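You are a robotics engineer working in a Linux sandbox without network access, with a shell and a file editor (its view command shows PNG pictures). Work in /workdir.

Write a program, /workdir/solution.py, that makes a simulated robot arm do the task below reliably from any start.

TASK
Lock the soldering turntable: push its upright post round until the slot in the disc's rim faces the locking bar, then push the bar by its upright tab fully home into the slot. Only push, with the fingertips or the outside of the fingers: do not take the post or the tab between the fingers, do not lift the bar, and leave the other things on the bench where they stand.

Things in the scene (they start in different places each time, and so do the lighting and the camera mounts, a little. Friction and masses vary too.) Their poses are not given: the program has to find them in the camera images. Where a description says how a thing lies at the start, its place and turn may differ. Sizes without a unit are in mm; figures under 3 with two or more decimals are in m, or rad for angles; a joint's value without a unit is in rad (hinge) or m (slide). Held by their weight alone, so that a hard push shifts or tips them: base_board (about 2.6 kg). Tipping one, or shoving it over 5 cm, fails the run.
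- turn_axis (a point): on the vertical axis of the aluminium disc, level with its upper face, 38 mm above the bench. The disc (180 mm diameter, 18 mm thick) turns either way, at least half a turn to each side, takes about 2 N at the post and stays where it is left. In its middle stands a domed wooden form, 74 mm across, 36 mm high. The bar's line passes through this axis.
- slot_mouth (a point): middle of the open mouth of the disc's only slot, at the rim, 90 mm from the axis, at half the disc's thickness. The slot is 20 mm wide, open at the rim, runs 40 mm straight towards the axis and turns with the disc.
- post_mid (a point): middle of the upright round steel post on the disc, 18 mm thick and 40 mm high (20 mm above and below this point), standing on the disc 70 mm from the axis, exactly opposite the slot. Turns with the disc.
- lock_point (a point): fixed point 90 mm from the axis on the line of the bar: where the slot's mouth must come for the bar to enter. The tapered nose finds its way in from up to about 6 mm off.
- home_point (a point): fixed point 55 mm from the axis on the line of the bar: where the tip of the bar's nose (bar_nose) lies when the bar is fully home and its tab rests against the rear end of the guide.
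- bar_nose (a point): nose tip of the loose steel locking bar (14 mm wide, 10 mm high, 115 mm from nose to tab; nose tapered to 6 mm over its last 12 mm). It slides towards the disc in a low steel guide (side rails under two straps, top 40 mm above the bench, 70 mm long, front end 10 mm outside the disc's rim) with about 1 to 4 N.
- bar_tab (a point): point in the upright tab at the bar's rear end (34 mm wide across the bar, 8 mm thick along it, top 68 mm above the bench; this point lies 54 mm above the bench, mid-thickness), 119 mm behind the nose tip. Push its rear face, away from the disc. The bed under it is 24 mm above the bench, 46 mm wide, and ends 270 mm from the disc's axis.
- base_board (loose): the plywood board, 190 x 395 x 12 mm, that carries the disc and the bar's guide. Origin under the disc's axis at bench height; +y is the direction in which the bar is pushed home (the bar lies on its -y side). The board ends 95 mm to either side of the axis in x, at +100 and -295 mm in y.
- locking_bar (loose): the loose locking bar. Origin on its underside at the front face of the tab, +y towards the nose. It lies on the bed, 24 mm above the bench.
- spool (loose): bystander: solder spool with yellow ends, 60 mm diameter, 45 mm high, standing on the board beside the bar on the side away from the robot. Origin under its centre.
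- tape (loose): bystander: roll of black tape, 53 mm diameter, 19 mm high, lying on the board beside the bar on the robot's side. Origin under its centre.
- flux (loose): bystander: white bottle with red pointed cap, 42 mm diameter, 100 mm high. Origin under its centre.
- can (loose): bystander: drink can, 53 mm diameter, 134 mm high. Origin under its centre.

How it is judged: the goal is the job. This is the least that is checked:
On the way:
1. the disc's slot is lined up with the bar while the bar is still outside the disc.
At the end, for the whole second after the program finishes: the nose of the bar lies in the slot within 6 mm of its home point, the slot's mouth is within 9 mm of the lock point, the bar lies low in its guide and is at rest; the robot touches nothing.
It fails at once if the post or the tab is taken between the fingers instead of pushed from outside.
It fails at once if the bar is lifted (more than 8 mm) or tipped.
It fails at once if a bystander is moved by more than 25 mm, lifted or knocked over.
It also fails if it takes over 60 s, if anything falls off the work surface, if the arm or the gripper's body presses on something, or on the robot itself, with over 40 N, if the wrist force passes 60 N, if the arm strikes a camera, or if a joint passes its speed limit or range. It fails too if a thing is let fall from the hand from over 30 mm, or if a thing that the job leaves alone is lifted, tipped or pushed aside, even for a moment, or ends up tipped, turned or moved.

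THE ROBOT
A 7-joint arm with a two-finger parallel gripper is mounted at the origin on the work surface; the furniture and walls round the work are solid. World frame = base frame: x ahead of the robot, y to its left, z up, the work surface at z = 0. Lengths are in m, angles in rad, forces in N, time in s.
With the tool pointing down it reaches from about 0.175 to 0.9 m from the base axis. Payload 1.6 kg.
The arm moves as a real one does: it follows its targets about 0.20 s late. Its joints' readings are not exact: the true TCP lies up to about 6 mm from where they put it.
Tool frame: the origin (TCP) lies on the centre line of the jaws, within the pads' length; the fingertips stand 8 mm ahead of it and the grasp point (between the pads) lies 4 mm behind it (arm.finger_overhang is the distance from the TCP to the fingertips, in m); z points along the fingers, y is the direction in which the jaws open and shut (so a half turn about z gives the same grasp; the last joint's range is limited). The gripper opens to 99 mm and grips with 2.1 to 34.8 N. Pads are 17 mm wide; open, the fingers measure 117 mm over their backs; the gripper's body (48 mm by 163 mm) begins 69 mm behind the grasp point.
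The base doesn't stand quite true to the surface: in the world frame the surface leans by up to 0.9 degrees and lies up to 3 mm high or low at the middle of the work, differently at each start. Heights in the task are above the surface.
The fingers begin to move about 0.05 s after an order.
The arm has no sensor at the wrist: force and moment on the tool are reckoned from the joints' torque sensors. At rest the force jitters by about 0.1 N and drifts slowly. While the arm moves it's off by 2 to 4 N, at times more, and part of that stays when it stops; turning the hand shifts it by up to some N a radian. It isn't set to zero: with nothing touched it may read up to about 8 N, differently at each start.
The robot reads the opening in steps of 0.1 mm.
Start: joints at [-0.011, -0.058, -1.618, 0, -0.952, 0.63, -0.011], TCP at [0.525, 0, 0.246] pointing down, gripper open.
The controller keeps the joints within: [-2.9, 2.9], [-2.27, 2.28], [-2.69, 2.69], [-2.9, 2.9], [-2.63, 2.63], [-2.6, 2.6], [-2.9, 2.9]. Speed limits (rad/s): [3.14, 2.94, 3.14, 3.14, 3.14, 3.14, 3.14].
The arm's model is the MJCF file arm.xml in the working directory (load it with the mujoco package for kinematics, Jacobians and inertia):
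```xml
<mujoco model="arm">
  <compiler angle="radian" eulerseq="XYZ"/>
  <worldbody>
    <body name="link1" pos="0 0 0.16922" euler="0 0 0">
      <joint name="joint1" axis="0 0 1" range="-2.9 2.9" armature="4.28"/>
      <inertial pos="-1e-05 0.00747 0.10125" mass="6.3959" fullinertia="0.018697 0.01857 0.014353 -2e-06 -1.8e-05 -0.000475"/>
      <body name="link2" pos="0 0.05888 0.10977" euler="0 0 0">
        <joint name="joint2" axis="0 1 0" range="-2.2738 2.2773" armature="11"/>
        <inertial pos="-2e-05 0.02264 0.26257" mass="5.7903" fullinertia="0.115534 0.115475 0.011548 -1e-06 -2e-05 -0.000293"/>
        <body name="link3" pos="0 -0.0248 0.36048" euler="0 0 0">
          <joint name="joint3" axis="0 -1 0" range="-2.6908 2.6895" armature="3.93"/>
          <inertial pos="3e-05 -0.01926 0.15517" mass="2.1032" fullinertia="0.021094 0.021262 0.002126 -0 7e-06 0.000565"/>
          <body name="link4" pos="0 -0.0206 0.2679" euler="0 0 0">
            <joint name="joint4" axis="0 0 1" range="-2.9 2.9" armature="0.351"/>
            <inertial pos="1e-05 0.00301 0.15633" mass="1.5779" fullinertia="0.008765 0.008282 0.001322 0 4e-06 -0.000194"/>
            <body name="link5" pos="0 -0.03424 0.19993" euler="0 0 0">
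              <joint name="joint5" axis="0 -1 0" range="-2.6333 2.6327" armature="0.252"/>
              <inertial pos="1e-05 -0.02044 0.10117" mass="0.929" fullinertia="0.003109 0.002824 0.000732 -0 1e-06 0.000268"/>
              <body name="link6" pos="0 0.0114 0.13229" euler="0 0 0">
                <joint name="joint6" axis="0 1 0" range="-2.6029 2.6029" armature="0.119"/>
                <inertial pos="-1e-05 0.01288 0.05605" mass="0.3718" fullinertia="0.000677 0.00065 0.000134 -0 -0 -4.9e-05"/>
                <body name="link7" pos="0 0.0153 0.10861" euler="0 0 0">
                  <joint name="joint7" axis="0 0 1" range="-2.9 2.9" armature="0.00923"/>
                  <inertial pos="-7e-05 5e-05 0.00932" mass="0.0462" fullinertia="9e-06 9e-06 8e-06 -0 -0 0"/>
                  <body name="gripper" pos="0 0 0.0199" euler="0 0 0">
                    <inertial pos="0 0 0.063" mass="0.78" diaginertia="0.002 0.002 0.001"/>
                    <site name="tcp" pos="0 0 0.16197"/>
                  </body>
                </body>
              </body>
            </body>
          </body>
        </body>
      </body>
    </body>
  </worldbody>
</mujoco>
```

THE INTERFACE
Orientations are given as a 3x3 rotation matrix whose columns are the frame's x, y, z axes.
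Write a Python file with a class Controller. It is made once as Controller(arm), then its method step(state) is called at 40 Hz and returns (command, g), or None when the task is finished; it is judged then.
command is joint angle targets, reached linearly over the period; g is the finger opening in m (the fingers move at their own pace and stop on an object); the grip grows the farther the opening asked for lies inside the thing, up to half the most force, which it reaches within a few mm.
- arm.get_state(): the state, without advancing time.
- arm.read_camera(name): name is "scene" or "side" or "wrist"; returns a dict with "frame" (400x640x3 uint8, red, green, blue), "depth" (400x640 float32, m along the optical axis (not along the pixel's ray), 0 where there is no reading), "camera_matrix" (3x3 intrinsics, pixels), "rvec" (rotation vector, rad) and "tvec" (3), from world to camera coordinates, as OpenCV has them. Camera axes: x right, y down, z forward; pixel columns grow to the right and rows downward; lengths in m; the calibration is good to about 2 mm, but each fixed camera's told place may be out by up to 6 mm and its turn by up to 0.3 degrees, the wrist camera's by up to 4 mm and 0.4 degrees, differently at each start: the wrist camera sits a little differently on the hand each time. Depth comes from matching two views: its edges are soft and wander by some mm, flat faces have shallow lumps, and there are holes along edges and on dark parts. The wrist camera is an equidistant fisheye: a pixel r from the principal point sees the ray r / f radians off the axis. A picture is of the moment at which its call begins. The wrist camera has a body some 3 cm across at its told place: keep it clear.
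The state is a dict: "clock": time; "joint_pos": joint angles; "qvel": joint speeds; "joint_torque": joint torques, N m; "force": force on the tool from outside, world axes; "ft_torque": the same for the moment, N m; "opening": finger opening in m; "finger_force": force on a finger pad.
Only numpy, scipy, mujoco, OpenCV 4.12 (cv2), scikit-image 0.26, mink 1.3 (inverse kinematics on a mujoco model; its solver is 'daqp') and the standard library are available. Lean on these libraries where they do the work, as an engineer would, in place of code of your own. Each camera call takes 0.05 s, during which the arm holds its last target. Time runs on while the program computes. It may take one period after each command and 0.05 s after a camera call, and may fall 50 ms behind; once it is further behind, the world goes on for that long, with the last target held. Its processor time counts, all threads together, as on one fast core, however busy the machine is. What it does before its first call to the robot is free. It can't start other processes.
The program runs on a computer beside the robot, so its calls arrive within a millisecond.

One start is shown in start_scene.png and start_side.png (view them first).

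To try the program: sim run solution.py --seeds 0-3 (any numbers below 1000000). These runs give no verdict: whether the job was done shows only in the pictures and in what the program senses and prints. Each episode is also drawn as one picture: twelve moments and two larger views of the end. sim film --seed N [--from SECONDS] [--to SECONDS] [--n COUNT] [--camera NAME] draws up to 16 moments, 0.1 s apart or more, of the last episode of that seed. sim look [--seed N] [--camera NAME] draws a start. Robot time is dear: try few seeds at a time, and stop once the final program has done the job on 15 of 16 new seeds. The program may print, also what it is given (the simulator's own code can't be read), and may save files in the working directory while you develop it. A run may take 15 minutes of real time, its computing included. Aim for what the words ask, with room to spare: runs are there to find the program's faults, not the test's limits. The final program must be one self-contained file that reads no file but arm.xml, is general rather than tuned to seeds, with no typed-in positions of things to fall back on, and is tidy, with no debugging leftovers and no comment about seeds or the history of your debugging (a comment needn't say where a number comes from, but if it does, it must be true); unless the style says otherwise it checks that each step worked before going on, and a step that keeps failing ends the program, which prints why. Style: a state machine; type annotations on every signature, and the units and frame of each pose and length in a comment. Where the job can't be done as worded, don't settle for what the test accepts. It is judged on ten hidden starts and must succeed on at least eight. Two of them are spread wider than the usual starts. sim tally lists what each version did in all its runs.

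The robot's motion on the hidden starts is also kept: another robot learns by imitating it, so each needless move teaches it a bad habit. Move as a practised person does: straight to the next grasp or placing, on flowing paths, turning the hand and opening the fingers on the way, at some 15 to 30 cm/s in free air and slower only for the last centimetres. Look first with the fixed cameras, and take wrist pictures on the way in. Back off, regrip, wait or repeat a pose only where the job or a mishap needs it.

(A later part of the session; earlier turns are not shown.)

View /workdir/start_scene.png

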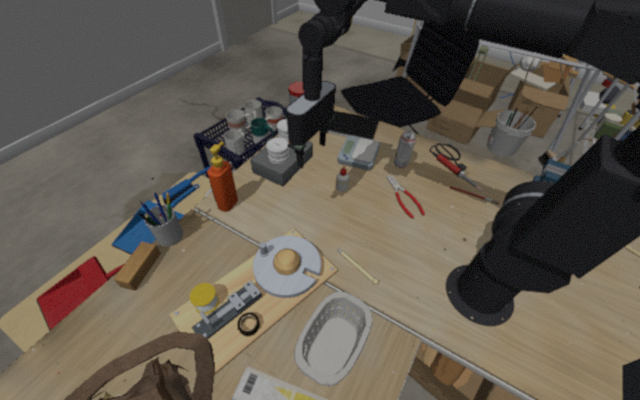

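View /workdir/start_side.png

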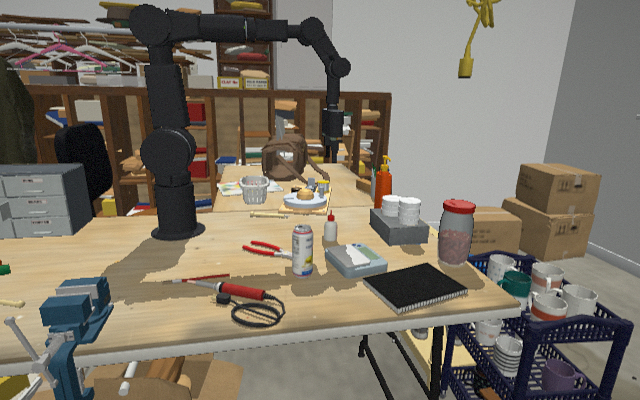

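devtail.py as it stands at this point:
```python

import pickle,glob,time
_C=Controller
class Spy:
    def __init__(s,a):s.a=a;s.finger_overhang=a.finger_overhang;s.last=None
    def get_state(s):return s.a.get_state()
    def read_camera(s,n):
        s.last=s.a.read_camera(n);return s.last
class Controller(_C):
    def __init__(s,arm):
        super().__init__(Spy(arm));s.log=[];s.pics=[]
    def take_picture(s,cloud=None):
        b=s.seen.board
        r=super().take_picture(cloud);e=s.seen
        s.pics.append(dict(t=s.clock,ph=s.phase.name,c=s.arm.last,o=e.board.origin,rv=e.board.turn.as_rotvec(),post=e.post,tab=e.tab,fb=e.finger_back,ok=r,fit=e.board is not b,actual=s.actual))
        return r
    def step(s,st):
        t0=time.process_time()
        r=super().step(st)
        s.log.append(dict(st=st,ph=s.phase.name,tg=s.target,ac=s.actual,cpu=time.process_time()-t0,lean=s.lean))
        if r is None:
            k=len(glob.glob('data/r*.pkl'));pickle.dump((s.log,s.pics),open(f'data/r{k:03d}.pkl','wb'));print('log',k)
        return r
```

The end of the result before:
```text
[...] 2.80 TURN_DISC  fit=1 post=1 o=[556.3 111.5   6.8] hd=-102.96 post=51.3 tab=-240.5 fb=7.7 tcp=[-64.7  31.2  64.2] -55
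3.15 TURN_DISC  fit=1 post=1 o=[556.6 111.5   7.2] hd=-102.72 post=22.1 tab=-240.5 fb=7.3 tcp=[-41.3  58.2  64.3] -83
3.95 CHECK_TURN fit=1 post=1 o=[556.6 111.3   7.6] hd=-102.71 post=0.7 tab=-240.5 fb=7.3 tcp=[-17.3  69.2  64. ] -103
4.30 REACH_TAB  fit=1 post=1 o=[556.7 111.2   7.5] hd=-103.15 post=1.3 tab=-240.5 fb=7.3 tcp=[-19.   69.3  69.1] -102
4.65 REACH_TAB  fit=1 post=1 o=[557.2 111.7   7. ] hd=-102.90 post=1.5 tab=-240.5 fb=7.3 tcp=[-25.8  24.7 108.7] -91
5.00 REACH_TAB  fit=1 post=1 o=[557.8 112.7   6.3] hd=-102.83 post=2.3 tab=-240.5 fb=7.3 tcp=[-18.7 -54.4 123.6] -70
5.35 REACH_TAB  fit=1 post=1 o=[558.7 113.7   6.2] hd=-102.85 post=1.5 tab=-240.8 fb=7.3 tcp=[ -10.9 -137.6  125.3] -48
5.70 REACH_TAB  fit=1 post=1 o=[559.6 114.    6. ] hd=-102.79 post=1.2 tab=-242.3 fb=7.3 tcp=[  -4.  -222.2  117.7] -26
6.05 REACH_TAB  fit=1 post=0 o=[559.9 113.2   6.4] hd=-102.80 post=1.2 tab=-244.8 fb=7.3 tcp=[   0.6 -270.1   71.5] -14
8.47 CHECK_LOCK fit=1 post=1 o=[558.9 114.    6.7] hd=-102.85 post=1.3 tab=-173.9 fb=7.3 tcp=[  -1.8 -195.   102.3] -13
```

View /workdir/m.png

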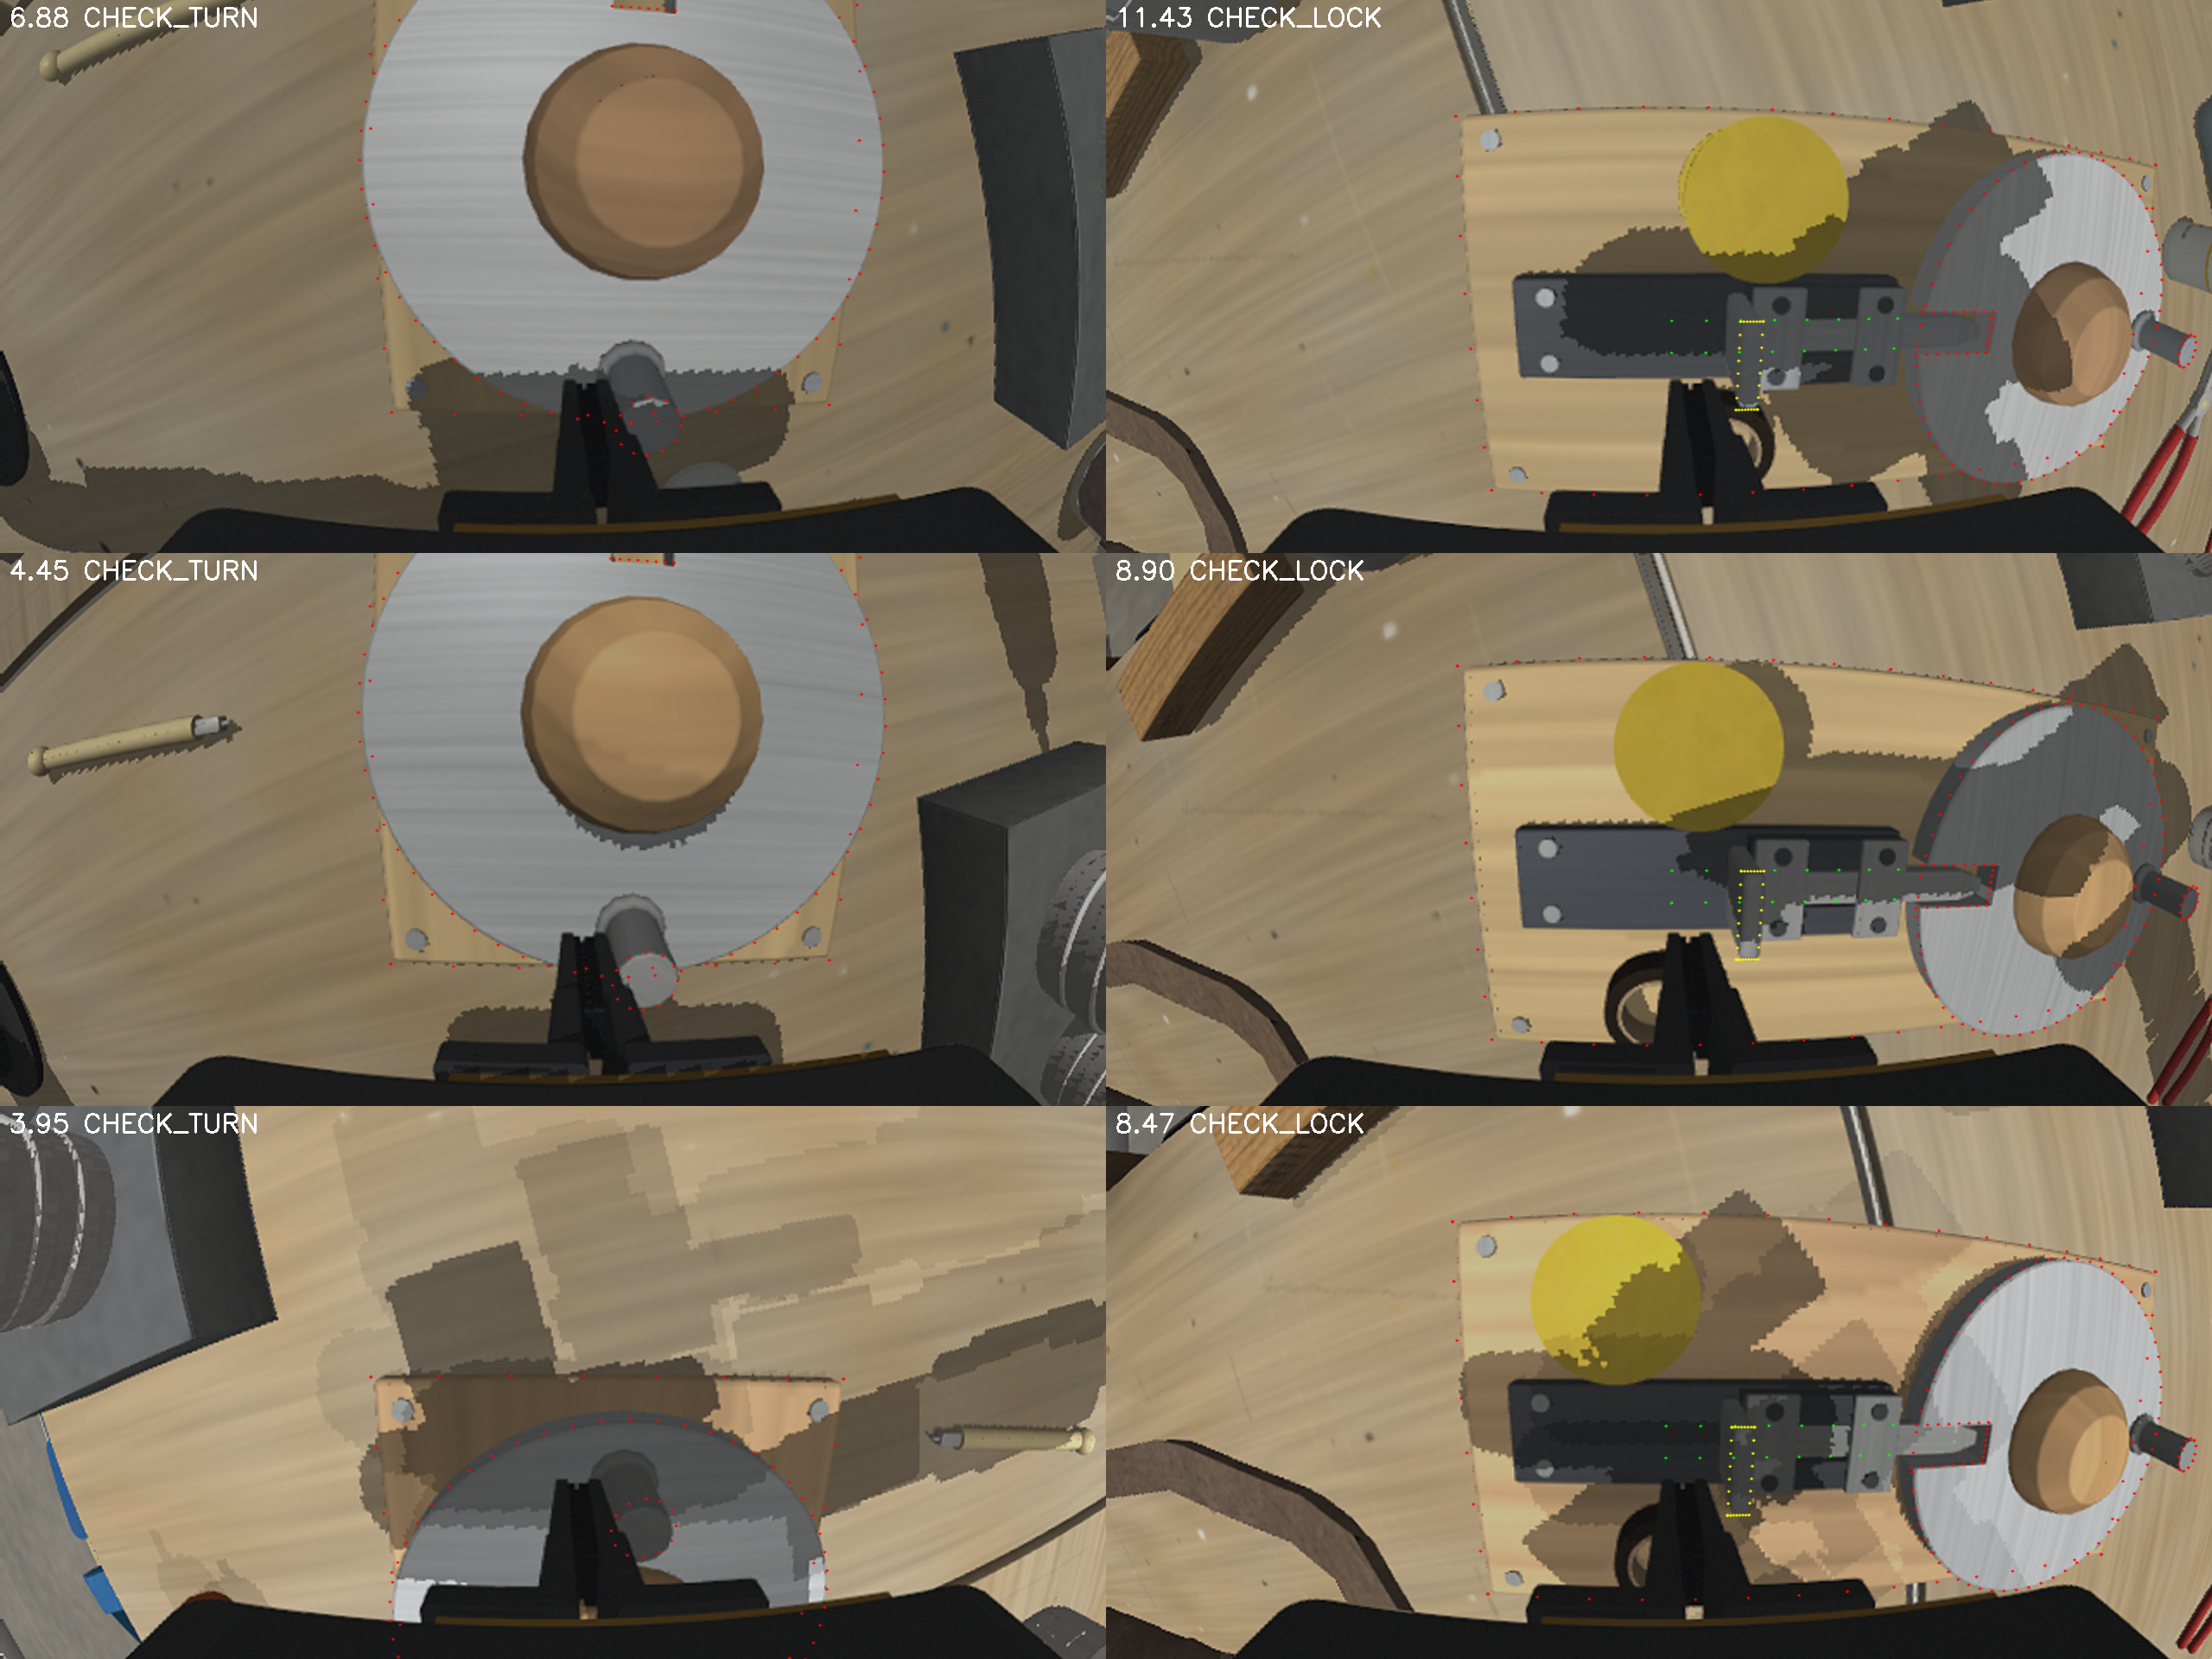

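```bash
cd /workdir; cat > pl.py <<'E'
import pickle,numpy as np,cv2,sys
rows=[]
for k in map(int,sys.argv[1:]):
    log,pics=pickle.load(open(f'data/r{k:03d}.pkl','rb'))
    t=np.array([l['st']['clock'] for l in log]);F=np.array([l['st']['force'] for l in log]);F-=F[0]
    P=np.array([l['ac'][:3] for l in log]);v=np.r_[0,np.linalg.norm(np.diff(P,axis=0),axis=1)/np.diff(t)]
    im=np.full((400,1600,3),255,'u1');X=t*130
    for y in range(0,400,50):cv2.line(im,(0,y),(1600,y),(220,220,220))
    for i,c in enumerate([(0,0,255),(0,160,0),(255,0,0)]):cv2.polylines(im,[np.c_[X,150-F[:,i]*10].astype('i4')],0,c,1)
    cv2.polylines(im,[np.c_[X,399-v*500].astype('i4')],0,(0,0,0),2)
    for i in range(1,len(log)):
        if log[i]['ph']!=log[i-1]['ph']:cv2.line(im,(int(X[i]),0),(int(X[i]),400),(150,150,150));cv2.putText(im,log[i]['ph'][:7],(int(X[i]),15+i%3*12),0,.4,(0,0,0))
    rows.append(im)
cv2.imwrite('m.png',np.vstack(rows))
E
python pl.py 0 1 2 3; python - <<'E'
import pickle,numpy as np
np.set_printoptions(precision=2,suppress=True,linewidth=170)
log,pics=pickle.load(open('data/r001.pkl','rb'))
for l in log:
    s=l['st']
    if 1<s['clock']<3:print(round(s['clock'],3),l['ph'],s['force'],s['ft_torque'],s['joint_pos'],s['qvel'])
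E
```

View /workdir/m.png

```text
1.025 REACH_POST [ 8.38  1.17 -5.47] [ 0.31 -1.62  0.18] [ 0.01 -0.17 -1.91  0.   -0.94  0.46  0.68] [ 0.03  0.02 -0.45  0.    0.16 -0.31  0.66]
1.05 REACH_POST [ 7.49  0.9  -5.57] [ 0.29 -1.54  0.17] [ 0.01 -0.17 -1.92  0.   -0.93  0.45  0.7 ] [ 0.02  0.06 -0.42  0.    0.17 -0.31  0.55]
1.125 REACH_POST [ 7.75  0.67 -6.02] [ 0.23 -1.57  0.18] [ 0.01 -0.16 -1.95  0.   -0.92  0.43  0.73] [ 0.01  0.17 -0.33  0.    0.2  -0.29  0.27]
1.15 REACH_POST [ 7.99  0.28 -6.43] [ 0.19 -1.59  0.18] [ 0.01 -0.16 -1.96  0.   -0.91  0.42  0.73] [ 0.01  0.18 -0.3  -0.    0.19 -0.26  0.19]
1.175 REACH_POST [ 7.64  0.25 -5.72] [ 0.2  -1.54  0.18] [ 0.01 -0.15 -1.97  0.   -0.91  0.42  0.74] [ 0.    0.19 -0.27 -0.    0.18 -0.24  0.07]
1.2 REACH_POST [ 8.19  0.92 -6.09] [ 0.27 -1.62  0.17] [ 0.01 -0.15 -1.97  0.   -0.9   0.41  0.74] [ 0.    0.19 -0.25  0.    0.18 -0.24  0.  ]
1.225 REACH_POST [ 8.45  0.14 -6.04] [ 0.16 -1.67  0.2 ] [ 0.01 -0.14 -1.98  0.   -0.9   0.41  0.74] [-0.    0.18 -0.24  0.    0.17 -0.23 -0.16]
1.25 REACH_POST [ 8.08 -0.   -5.66] [ 0.11 -1.6   0.2 ] [ 0.01 -0.14 -1.99  0.   -0.9   0.4   0.73] [-0.01  0.16 -0.23  0.    0.16 -0.22 -0.27]
1.275 REACH_POST [ 8.02  0.21 -5.03] [ 0.15 -1.56  0.19] [ 0.01 -0.13 -1.99  0.   -0.89  0.39  0.72] [-0.02  0.14 -0.22  0.    0.14 -0.19 -0.36]
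1.3 REACH_POST [ 7.23  0.3  -5.23] [ 0.16 -1.45  0.18] [ 0.01 -0.13 -2.    0.   -0.89  0.39  0.71] [-0.03  0.11 -0.21  0.    0.11 -0.17 -0.45]
1.325 REACH_POST [ 7.14  0.68 -5.51] [ 0.22 -1.44  0.18] [ 0.01 -0.13 -2.    0.   -0.89  0.39  0.7 ] [-0.04  0.08 -0.2  -0.    0.09 -0.15 -0.51]
1.35 REACH_POST [ 7.14  0.46 -5.9 ] [ 0.16 -1.44  0.18] [ 0.01 -0.13 -2.01  0.   -0.88  0.38  0.69] [-0.04  0.05 -0.19 -0.    0.07 -0.13 -0.55]
1.375 REACH_POST [ 6.97  1.   -6.47] [ 0.28 -1.42  0.16] [ 0.   -0.13 -2.01  0.   -0.88  0.38  0.67] [-0.05  0.02 -0.17 -0.    0.05 -0.12 -0.58]
1.4 TURN_DISC [ 7.25  1.98 -6.73] [ 0.47 -1.5   0.13] [ 0.   -0.13 -2.01  0.   -0.88  0.38  0.66] [-0.05 -0.   -0.16 -0.    0.04 -0.1  -0.59]
1.425 TURN_DISC [ 7.31  1.81 -6.57] [ 0.48 -1.49  0.13] [ 0.   -0.13 -2.02  0.   -0.88  0.37  0.64] [-0.05 -0.02 -0.14 -0.    0.03 -0.09 -0.59]
1.5 TURN_DISC [ 7.33  2.17 -6.16] [ 0.53 -1.48  0.14] [-0.   -0.13 -2.03  0.   -0.88  0.37  0.6 ] [-0.05 -0.06 -0.1  -0.    0.01 -0.05 -0.57]
1.525 TURN_DISC [ 7.16  2.01 -5.63] [ 0.48 -1.46  0.15] [-0.   -0.13 -2.03  0.   -0.88  0.37  0.58] [-0.05 -0.06 -0.09 -0.   -0.   -0.05 -0.61]
1.55 TURN_DISC [ 6.93  2.3  -5.91] [ 0.53 -1.42  0.14] [-0.   -0.13 -2.03  0.   -0.88  0.37  0.57] [-0.06 -0.07 -0.09 -0.    0.   -0.05 -0.79]
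1.575 TURN_DISC [ 6.54  2.6  -5.81] [ 0.59 -1.33  0.12] [-0.01 -0.13 -2.03  0.   -0.88  0.37  0.54] [-0.08 -0.09 -0.1  -0.   -0.   -0.05 -0.94]
1.6 TURN_DISC [ 7.14  3.33 -6.12] [ 0.71 -1.41  0.11] [-0.01 -0.14 -2.04  0.   -0.88  0.36  0.52] [-0.11 -0.11 -0.11 -0.   -0.01 -0.05 -1.08]
1.625 TURN_DISC [ 7.4   3.27 -6.03] [ 0.72 -1.45  0.13] [-0.01 -0.14 -2.04  0.   -0.88  0.36  0.49] [-0.13 -0.13 -0.12 -0.   -0.03 -0.05 -1.21]
1.65 TURN_DISC [ 7.89  3.43 -6.53] [ 0.76 -1.55  0.15] [-0.01 -0.14 -2.04  0.   -0.88  0.36  0.46] [-0.15 -0.14 -0.14 -0.   -0.04 -0.04 -1.31]
1.675 TURN_DISC [ 6.46  3.71 -6.68] [ 0.86 -1.32  0.1 ] [-0.02 -0.15 -2.05  0.   -0.88  0.36  0.42] [-0.16 -0.15 -0.14 -0.   -0.05 -0.04 -1.4 ]
1.7 TURN_DISC [ 5.81  7.62 -5.66] [ 1.43 -1.16  0.08] [-0.02 -0.15 -2.05  0.   -0.88  0.36  0.39] [-0.18 -0.16 -0.15  0.03 -0.04 -0.05 -1.48]
1.725 TURN_DISC [ 6.41  7.15 -6.26] [ 1.38 -1.28  0.1 ] [-0.03 -0.15 -2.05  0.   -0.88  0.36  0.35] [-0.19 -0.16 -0.14  0.01 -0.05 -0.03 -1.55]
1.75 TURN_DISC [ 6.16  7.09 -6.9 ] [ 1.43 -1.26  0.11] [-0.03 -0.16 -2.06  0.   -0.88  0.36  0.31] [-0.2  -0.16 -0.14  0.   -0.05 -0.03 -1.6 ]
1.775 TURN_DISC [ 5.61  7.   -7.2 ] [ 1.42 -1.17  0.11] [-0.04 -0.16 -2.06  0.   -0.89  0.36  0.27] [-0.21 -0.15 -0.13 -0.   -0.06 -0.03 -1.64]
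1.85 TURN_DISC [ 4.16  6.32 -6.34] [ 1.35 -0.86  0.1 ] [-0.05 -0.17 -2.07  0.   -0.89  0.36  0.14] [-0.24 -0.13 -0.11 -0.   -0.05 -0.02 -1.71]
1.875 TURN_DISC [ 3.64  6.91 -6.57] [ 1.49 -0.78  0.07] [-0.06 -0.18 -2.07  0.   -0.89  0.35  0.1 ] [-0.24 -0.11 -0.1  -0.   -0.04 -0.02 -1.66]
1.9 TURN_DISC [ 3.3   7.07 -6.4 ] [ 1.48 -0.69  0.08] [-0.07 -0.18 -2.07  0.   -0.89  0.35  0.06] [-0.24 -0.1  -0.08 -0.   -0.04 -0.02 -1.73]
1.925 TURN_DISC [ 3.22  7.54 -6.65] [ 1.56 -0.65  0.09] [-0.07 -0.18 -2.08  0.   -0.89  0.35  0.01] [-0.25 -0.08 -0.07 -0.   -0.03 -0.01 -1.77]
1.95 TURN_DISC [ 2.56  8.15 -6.45] [ 1.68 -0.51  0.06] [-0.08 -0.18 -2.08  0.   -0.89  0.35 -0.03] [-0.26 -0.07 -0.06 -0.   -0.03 -0.01 -1.79]
1.975 TURN_DISC [ 1.76  8.15 -5.83] [ 1.7  -0.42  0.06] [-0.09 -0.18 -2.08  0.   -0.89  0.35 -0.08] [-0.26 -0.06 -0.05 -0.   -0.03 -0.01 -1.81]
2.0 TURN_DISC [ 0.7   8.11 -6.32] [ 1.71 -0.23  0.02] [-0.09 -0.19 -2.08  0.   -0.9   0.35 -0.12] [-0.27 -0.04 -0.04 -0.   -0.02 -0.   -1.82]
2.025 TURN_DISC [ 0.21  8.37 -6.27] [ 1.74 -0.11  0.01] [-0.1  -0.19 -2.08  0.   -0.9   0.35 -0.17] [-0.27 -0.03 -0.03 -0.   -0.02 -0.   -1.83]
2.05 TURN_DISC [-0.07  7.86 -5.62] [ 1.64 -0.02  0.01] [-0.11 -0.19 -2.08  0.   -0.9   0.35 -0.21] [-0.27 -0.02 -0.01 -0.   -0.01 -0.   -1.83]
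2.075 TURN_DISC [-1.98  7.3  -5.43] [ 1.55  0.28 -0.04] [-0.11 -0.19 -2.08  0.   -0.9   0.35 -0.26] [-0.27 -0.   -0.   -0.   -0.01 -0.   -1.84]
2.1 TURN_DISC [-2.62  7.3  -5.  ] [ 1.57  0.38 -0.05] [-0.12 -0.19 -2.08  0.   -0.9   0.35 -0.31] [-0.27  0.01  0.   -0.    0.   -0.   -1.84]
2.125 TURN_DISC [-2.66  7.37 -4.62] [ 1.59  0.37 -0.05] [-0.13 -0.19 -2.08  0.   -0.9   0.35 -0.35] [-0.27  0.02  0.01 -0.    0.   -0.   -1.84]
2.2 TURN_DISC [-4.12  7.16 -3.44] [ 1.55  0.64 -0.06] [-0.15 -0.18 -2.08  0.   -0.9   0.35 -0.49] [-0.27  0.07  0.06 -0.    0.02  0.01 -1.81]
2.225 TURN_DISC [-5.17  6.35 -3.59] [ 1.41  0.86 -0.11] [-0.15 -0.18 -2.08  0.   -0.9   0.35 -0.54] [-0.25  0.08  0.07 -0.    0.02  0.02 -1.73]
2.25 TURN_DISC [-5.39  6.56 -2.67] [ 1.4   0.95 -0.12] [-0.16 -0.18 -2.08  0.   -0.89  0.35 -0.58] [-0.25  0.09  0.07 -0.    0.03  0.02 -1.78]
2.275 TURN_DISC [-6.57  6.53 -2.41] [ 1.35  1.18 -0.16] [-0.16 -0.18 -2.07  0.   -0.89  0.36 -0.62] [-0.24  0.11  0.09 -0.    0.04  0.03 -1.78]
2.3 TURN_DISC [-6.6  7.1 -2.8] [ 1.45  1.15 -0.13] [-0.17 -0.17 -2.07  0.   -0.89  0.36 -0.67] [-0.24  0.12  0.1  -0.    0.04  0.03 -1.78]
2.325 TURN_DISC [-6.41  5.85 -2.85] [ 1.23  1.14 -0.11] [-0.18 -0.17 -2.07  0.   -0.89  0.36 -0.71] [-0.24  0.13  0.11 -0.    0.04  0.03 -1.76]
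2.35 TURN_DISC [-6.39  5.06 -3.94] [ 1.17  1.15 -0.11] [-0.18 -0.17 -2.07  0.   -0.89  0.36 -0.76] [-0.23  0.14  0.12 -0.    0.05  0.03 -1.73]
2.375 TURN_DISC [-7.73  4.73 -3.88] [ 1.13  1.37 -0.14] [-0.19 -0.16 -2.06  0.   -0.89  0.36 -0.8 ] [-0.22  0.15  0.13 -0.01  0.05  0.03 -1.69]
2.4 TURN_DISC [-7.57  4.97 -4.23] [ 1.17  1.38 -0.14] [-0.19 -0.16 -2.06  0.   -0.89  0.36 -0.84] [-0.21  0.16  0.13 -0.01  0.06  0.03 -1.65]
2.425 TURN_DISC [-7.93  4.35 -3.39] [ 1.02  1.44 -0.15] [-0.2  -0.16 -2.06  0.   -0.89  0.36 -0.88] [-0.2   0.16  0.14 -0.01  0.06  0.03 -1.61]
2.45 TURN_DISC [-8.01  4.55 -3.13] [ 1.02  1.46 -0.14] [-0.2  -0.15 -2.05  0.   -0.89  0.36 -0.92] [-0.19  0.17  0.14 -0.01  0.06  0.03 -1.56]
2.475 TURN_DISC [-8.09  3.93 -3.36] [ 0.92  1.47 -0.15] [-0.21 -0.15 -2.05  0.   -0.88  0.36 -0.96] [-0.18  0.17  0.14 -0.    0.06  0.03 -1.51]
2.55 RECOVER [-8.4   2.85 -3.11] [ 0.73  1.56 -0.15] [-0.22 -0.13 -2.04  0.   -0.88  0.36 -1.07] [-0.15  0.18  0.15 -0.    0.06  0.03 -1.33]
2.575 RECOVER [-8.34  2.34 -2.87] [ 0.65  1.55 -0.16] [-0.22 -0.13 -2.03  0.   -0.88  0.36 -1.1 ] [-0.13  0.17  0.14 -0.    0.06  0.03 -1.23]
2.6 RECOVER [-8.32  2.42 -3.61] [ 0.69  1.55 -0.14] [-0.23 -0.13 -2.03  0.   -0.88  0.37 -1.13] [-0.12  0.16  0.14 -0.    0.06  0.03 -1.17]
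2.625 RECOVER [-8.26  2.33 -3.53] [ 0.67  1.59 -0.16] [-0.23 -0.12 -2.03  0.   -0.87  0.37 -1.16] [-0.11  0.15  0.13 -0.    0.05  0.03 -1.05]
2.65 RECOVER [-7.8   1.96 -3.49] [ 0.6   1.53 -0.15] [-0.23 -0.12 -2.02  0.   -0.87  0.37 -1.18] [-0.09  0.13  0.12 -0.    0.04  0.02 -0.91]
2.675 RECOVER [-7.86  2.34 -4.14] [ 0.64  1.55 -0.16] [-0.24 -0.12 -2.02  0.   -0.87  0.37 -1.2 ] [-0.07  0.11  0.1  -0.    0.03  0.02 -0.77]
2.7 RECOVER [-7.87  2.   -5.7 ] [ 0.6   1.57 -0.17] [-0.24 -0.11 -2.02  0.   -0.87  0.37 -1.22] [-0.06  0.08  0.08  0.    0.02  0.02 -0.64]
2.725 RECOVER [-7.41  2.36 -7.99] [ 0.65  1.51 -0.19] [-0.24 -0.11 -2.02  0.   -0.87  0.37 -1.24] [-0.04  0.04  0.06  0.   -0.    0.03 -0.52]
2.75 RECOVER [-7.7   2.3  -8.76] [ 0.64  1.56 -0.2 ] [-0.24 -0.11 -2.02  0.   -0.87  0.37 -1.25] [-0.02  0.    0.04 -0.   -0.01  0.04 -0.41]
2.775 RECOVER [-7.47  2.11 -8.5 ] [ 0.61  1.52 -0.19] [-0.24 -0.11 -2.02  0.   -0.87  0.37 -1.26] [-0.01 -0.03  0.03 -0.   -0.03  0.05 -0.31]
2.8 RECOVER [-6.72  1.27 -7.95] [ 0.44  1.38 -0.19] [-0.24 -0.11 -2.02  0.   -0.87  0.37 -1.26] [ 0.   -0.07  0.04  0.   -0.05  0.05 -0.22]
2.825 RECOVER [-6.59  0.62 -7.28] [ 0.34  1.32 -0.2 ] [-0.24 -0.11 -2.01  0.   -0.87  0.37 -1.27] [ 0.   -0.1   0.05 -0.   -0.07  0.07 -0.14]
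2.85 RECOVER [-6.38  0.03 -7.54] [ 0.29  1.32 -0.21] [-0.24 -0.12 -2.01  0.   -0.88  0.38 -1.27] [ 0.02 -0.14  0.06  0.   -0.1   0.1  -0.06]
2.875 RECOVER [-6.32  0.26 -7.69] [ 0.32  1.29 -0.19] [-0.24 -0.12 -2.01  0.   -0.88  0.38 -1.27] [ 0.03 -0.17  0.08 -0.   -0.12  0.12  0.  ]
2.9 RECOVER [-6.07  0.32 -7.48] [ 0.34  1.25 -0.18] [-0.24 -0.13 -2.01  0.   -0.88  0.38 -1.27] [ 0.05 -0.19  0.1   0.   -0.14  0.14  0.11]
2.925 RECOVER [-5.82  0.54 -7.72] [ 0.36  1.24 -0.18] [-0.24 -0.13 -2.01  0.   -0.89  0.38 -1.27] [ 0.06 -0.21  0.12  0.   -0.16  0.15  0.18]
2.95 RECOVER [-5.76  0.87 -6.62] [ 0.38  1.18 -0.17] [-0.23 -0.14 -2.    0.   -0.89  0.39 -1.26] [ 0.07 -0.22  0.14 -0.   -0.16  0.16  0.26]
2.975 RECOVER [-5.84  1.25 -7.1 ] [ 0.48  1.21 -0.15] [-0.23 -0.14 -2.    0.   -0.89  0.39 -1.25] [ 0.09 -0.23  0.15 -0.   -0.16  0.17  0.33]
```

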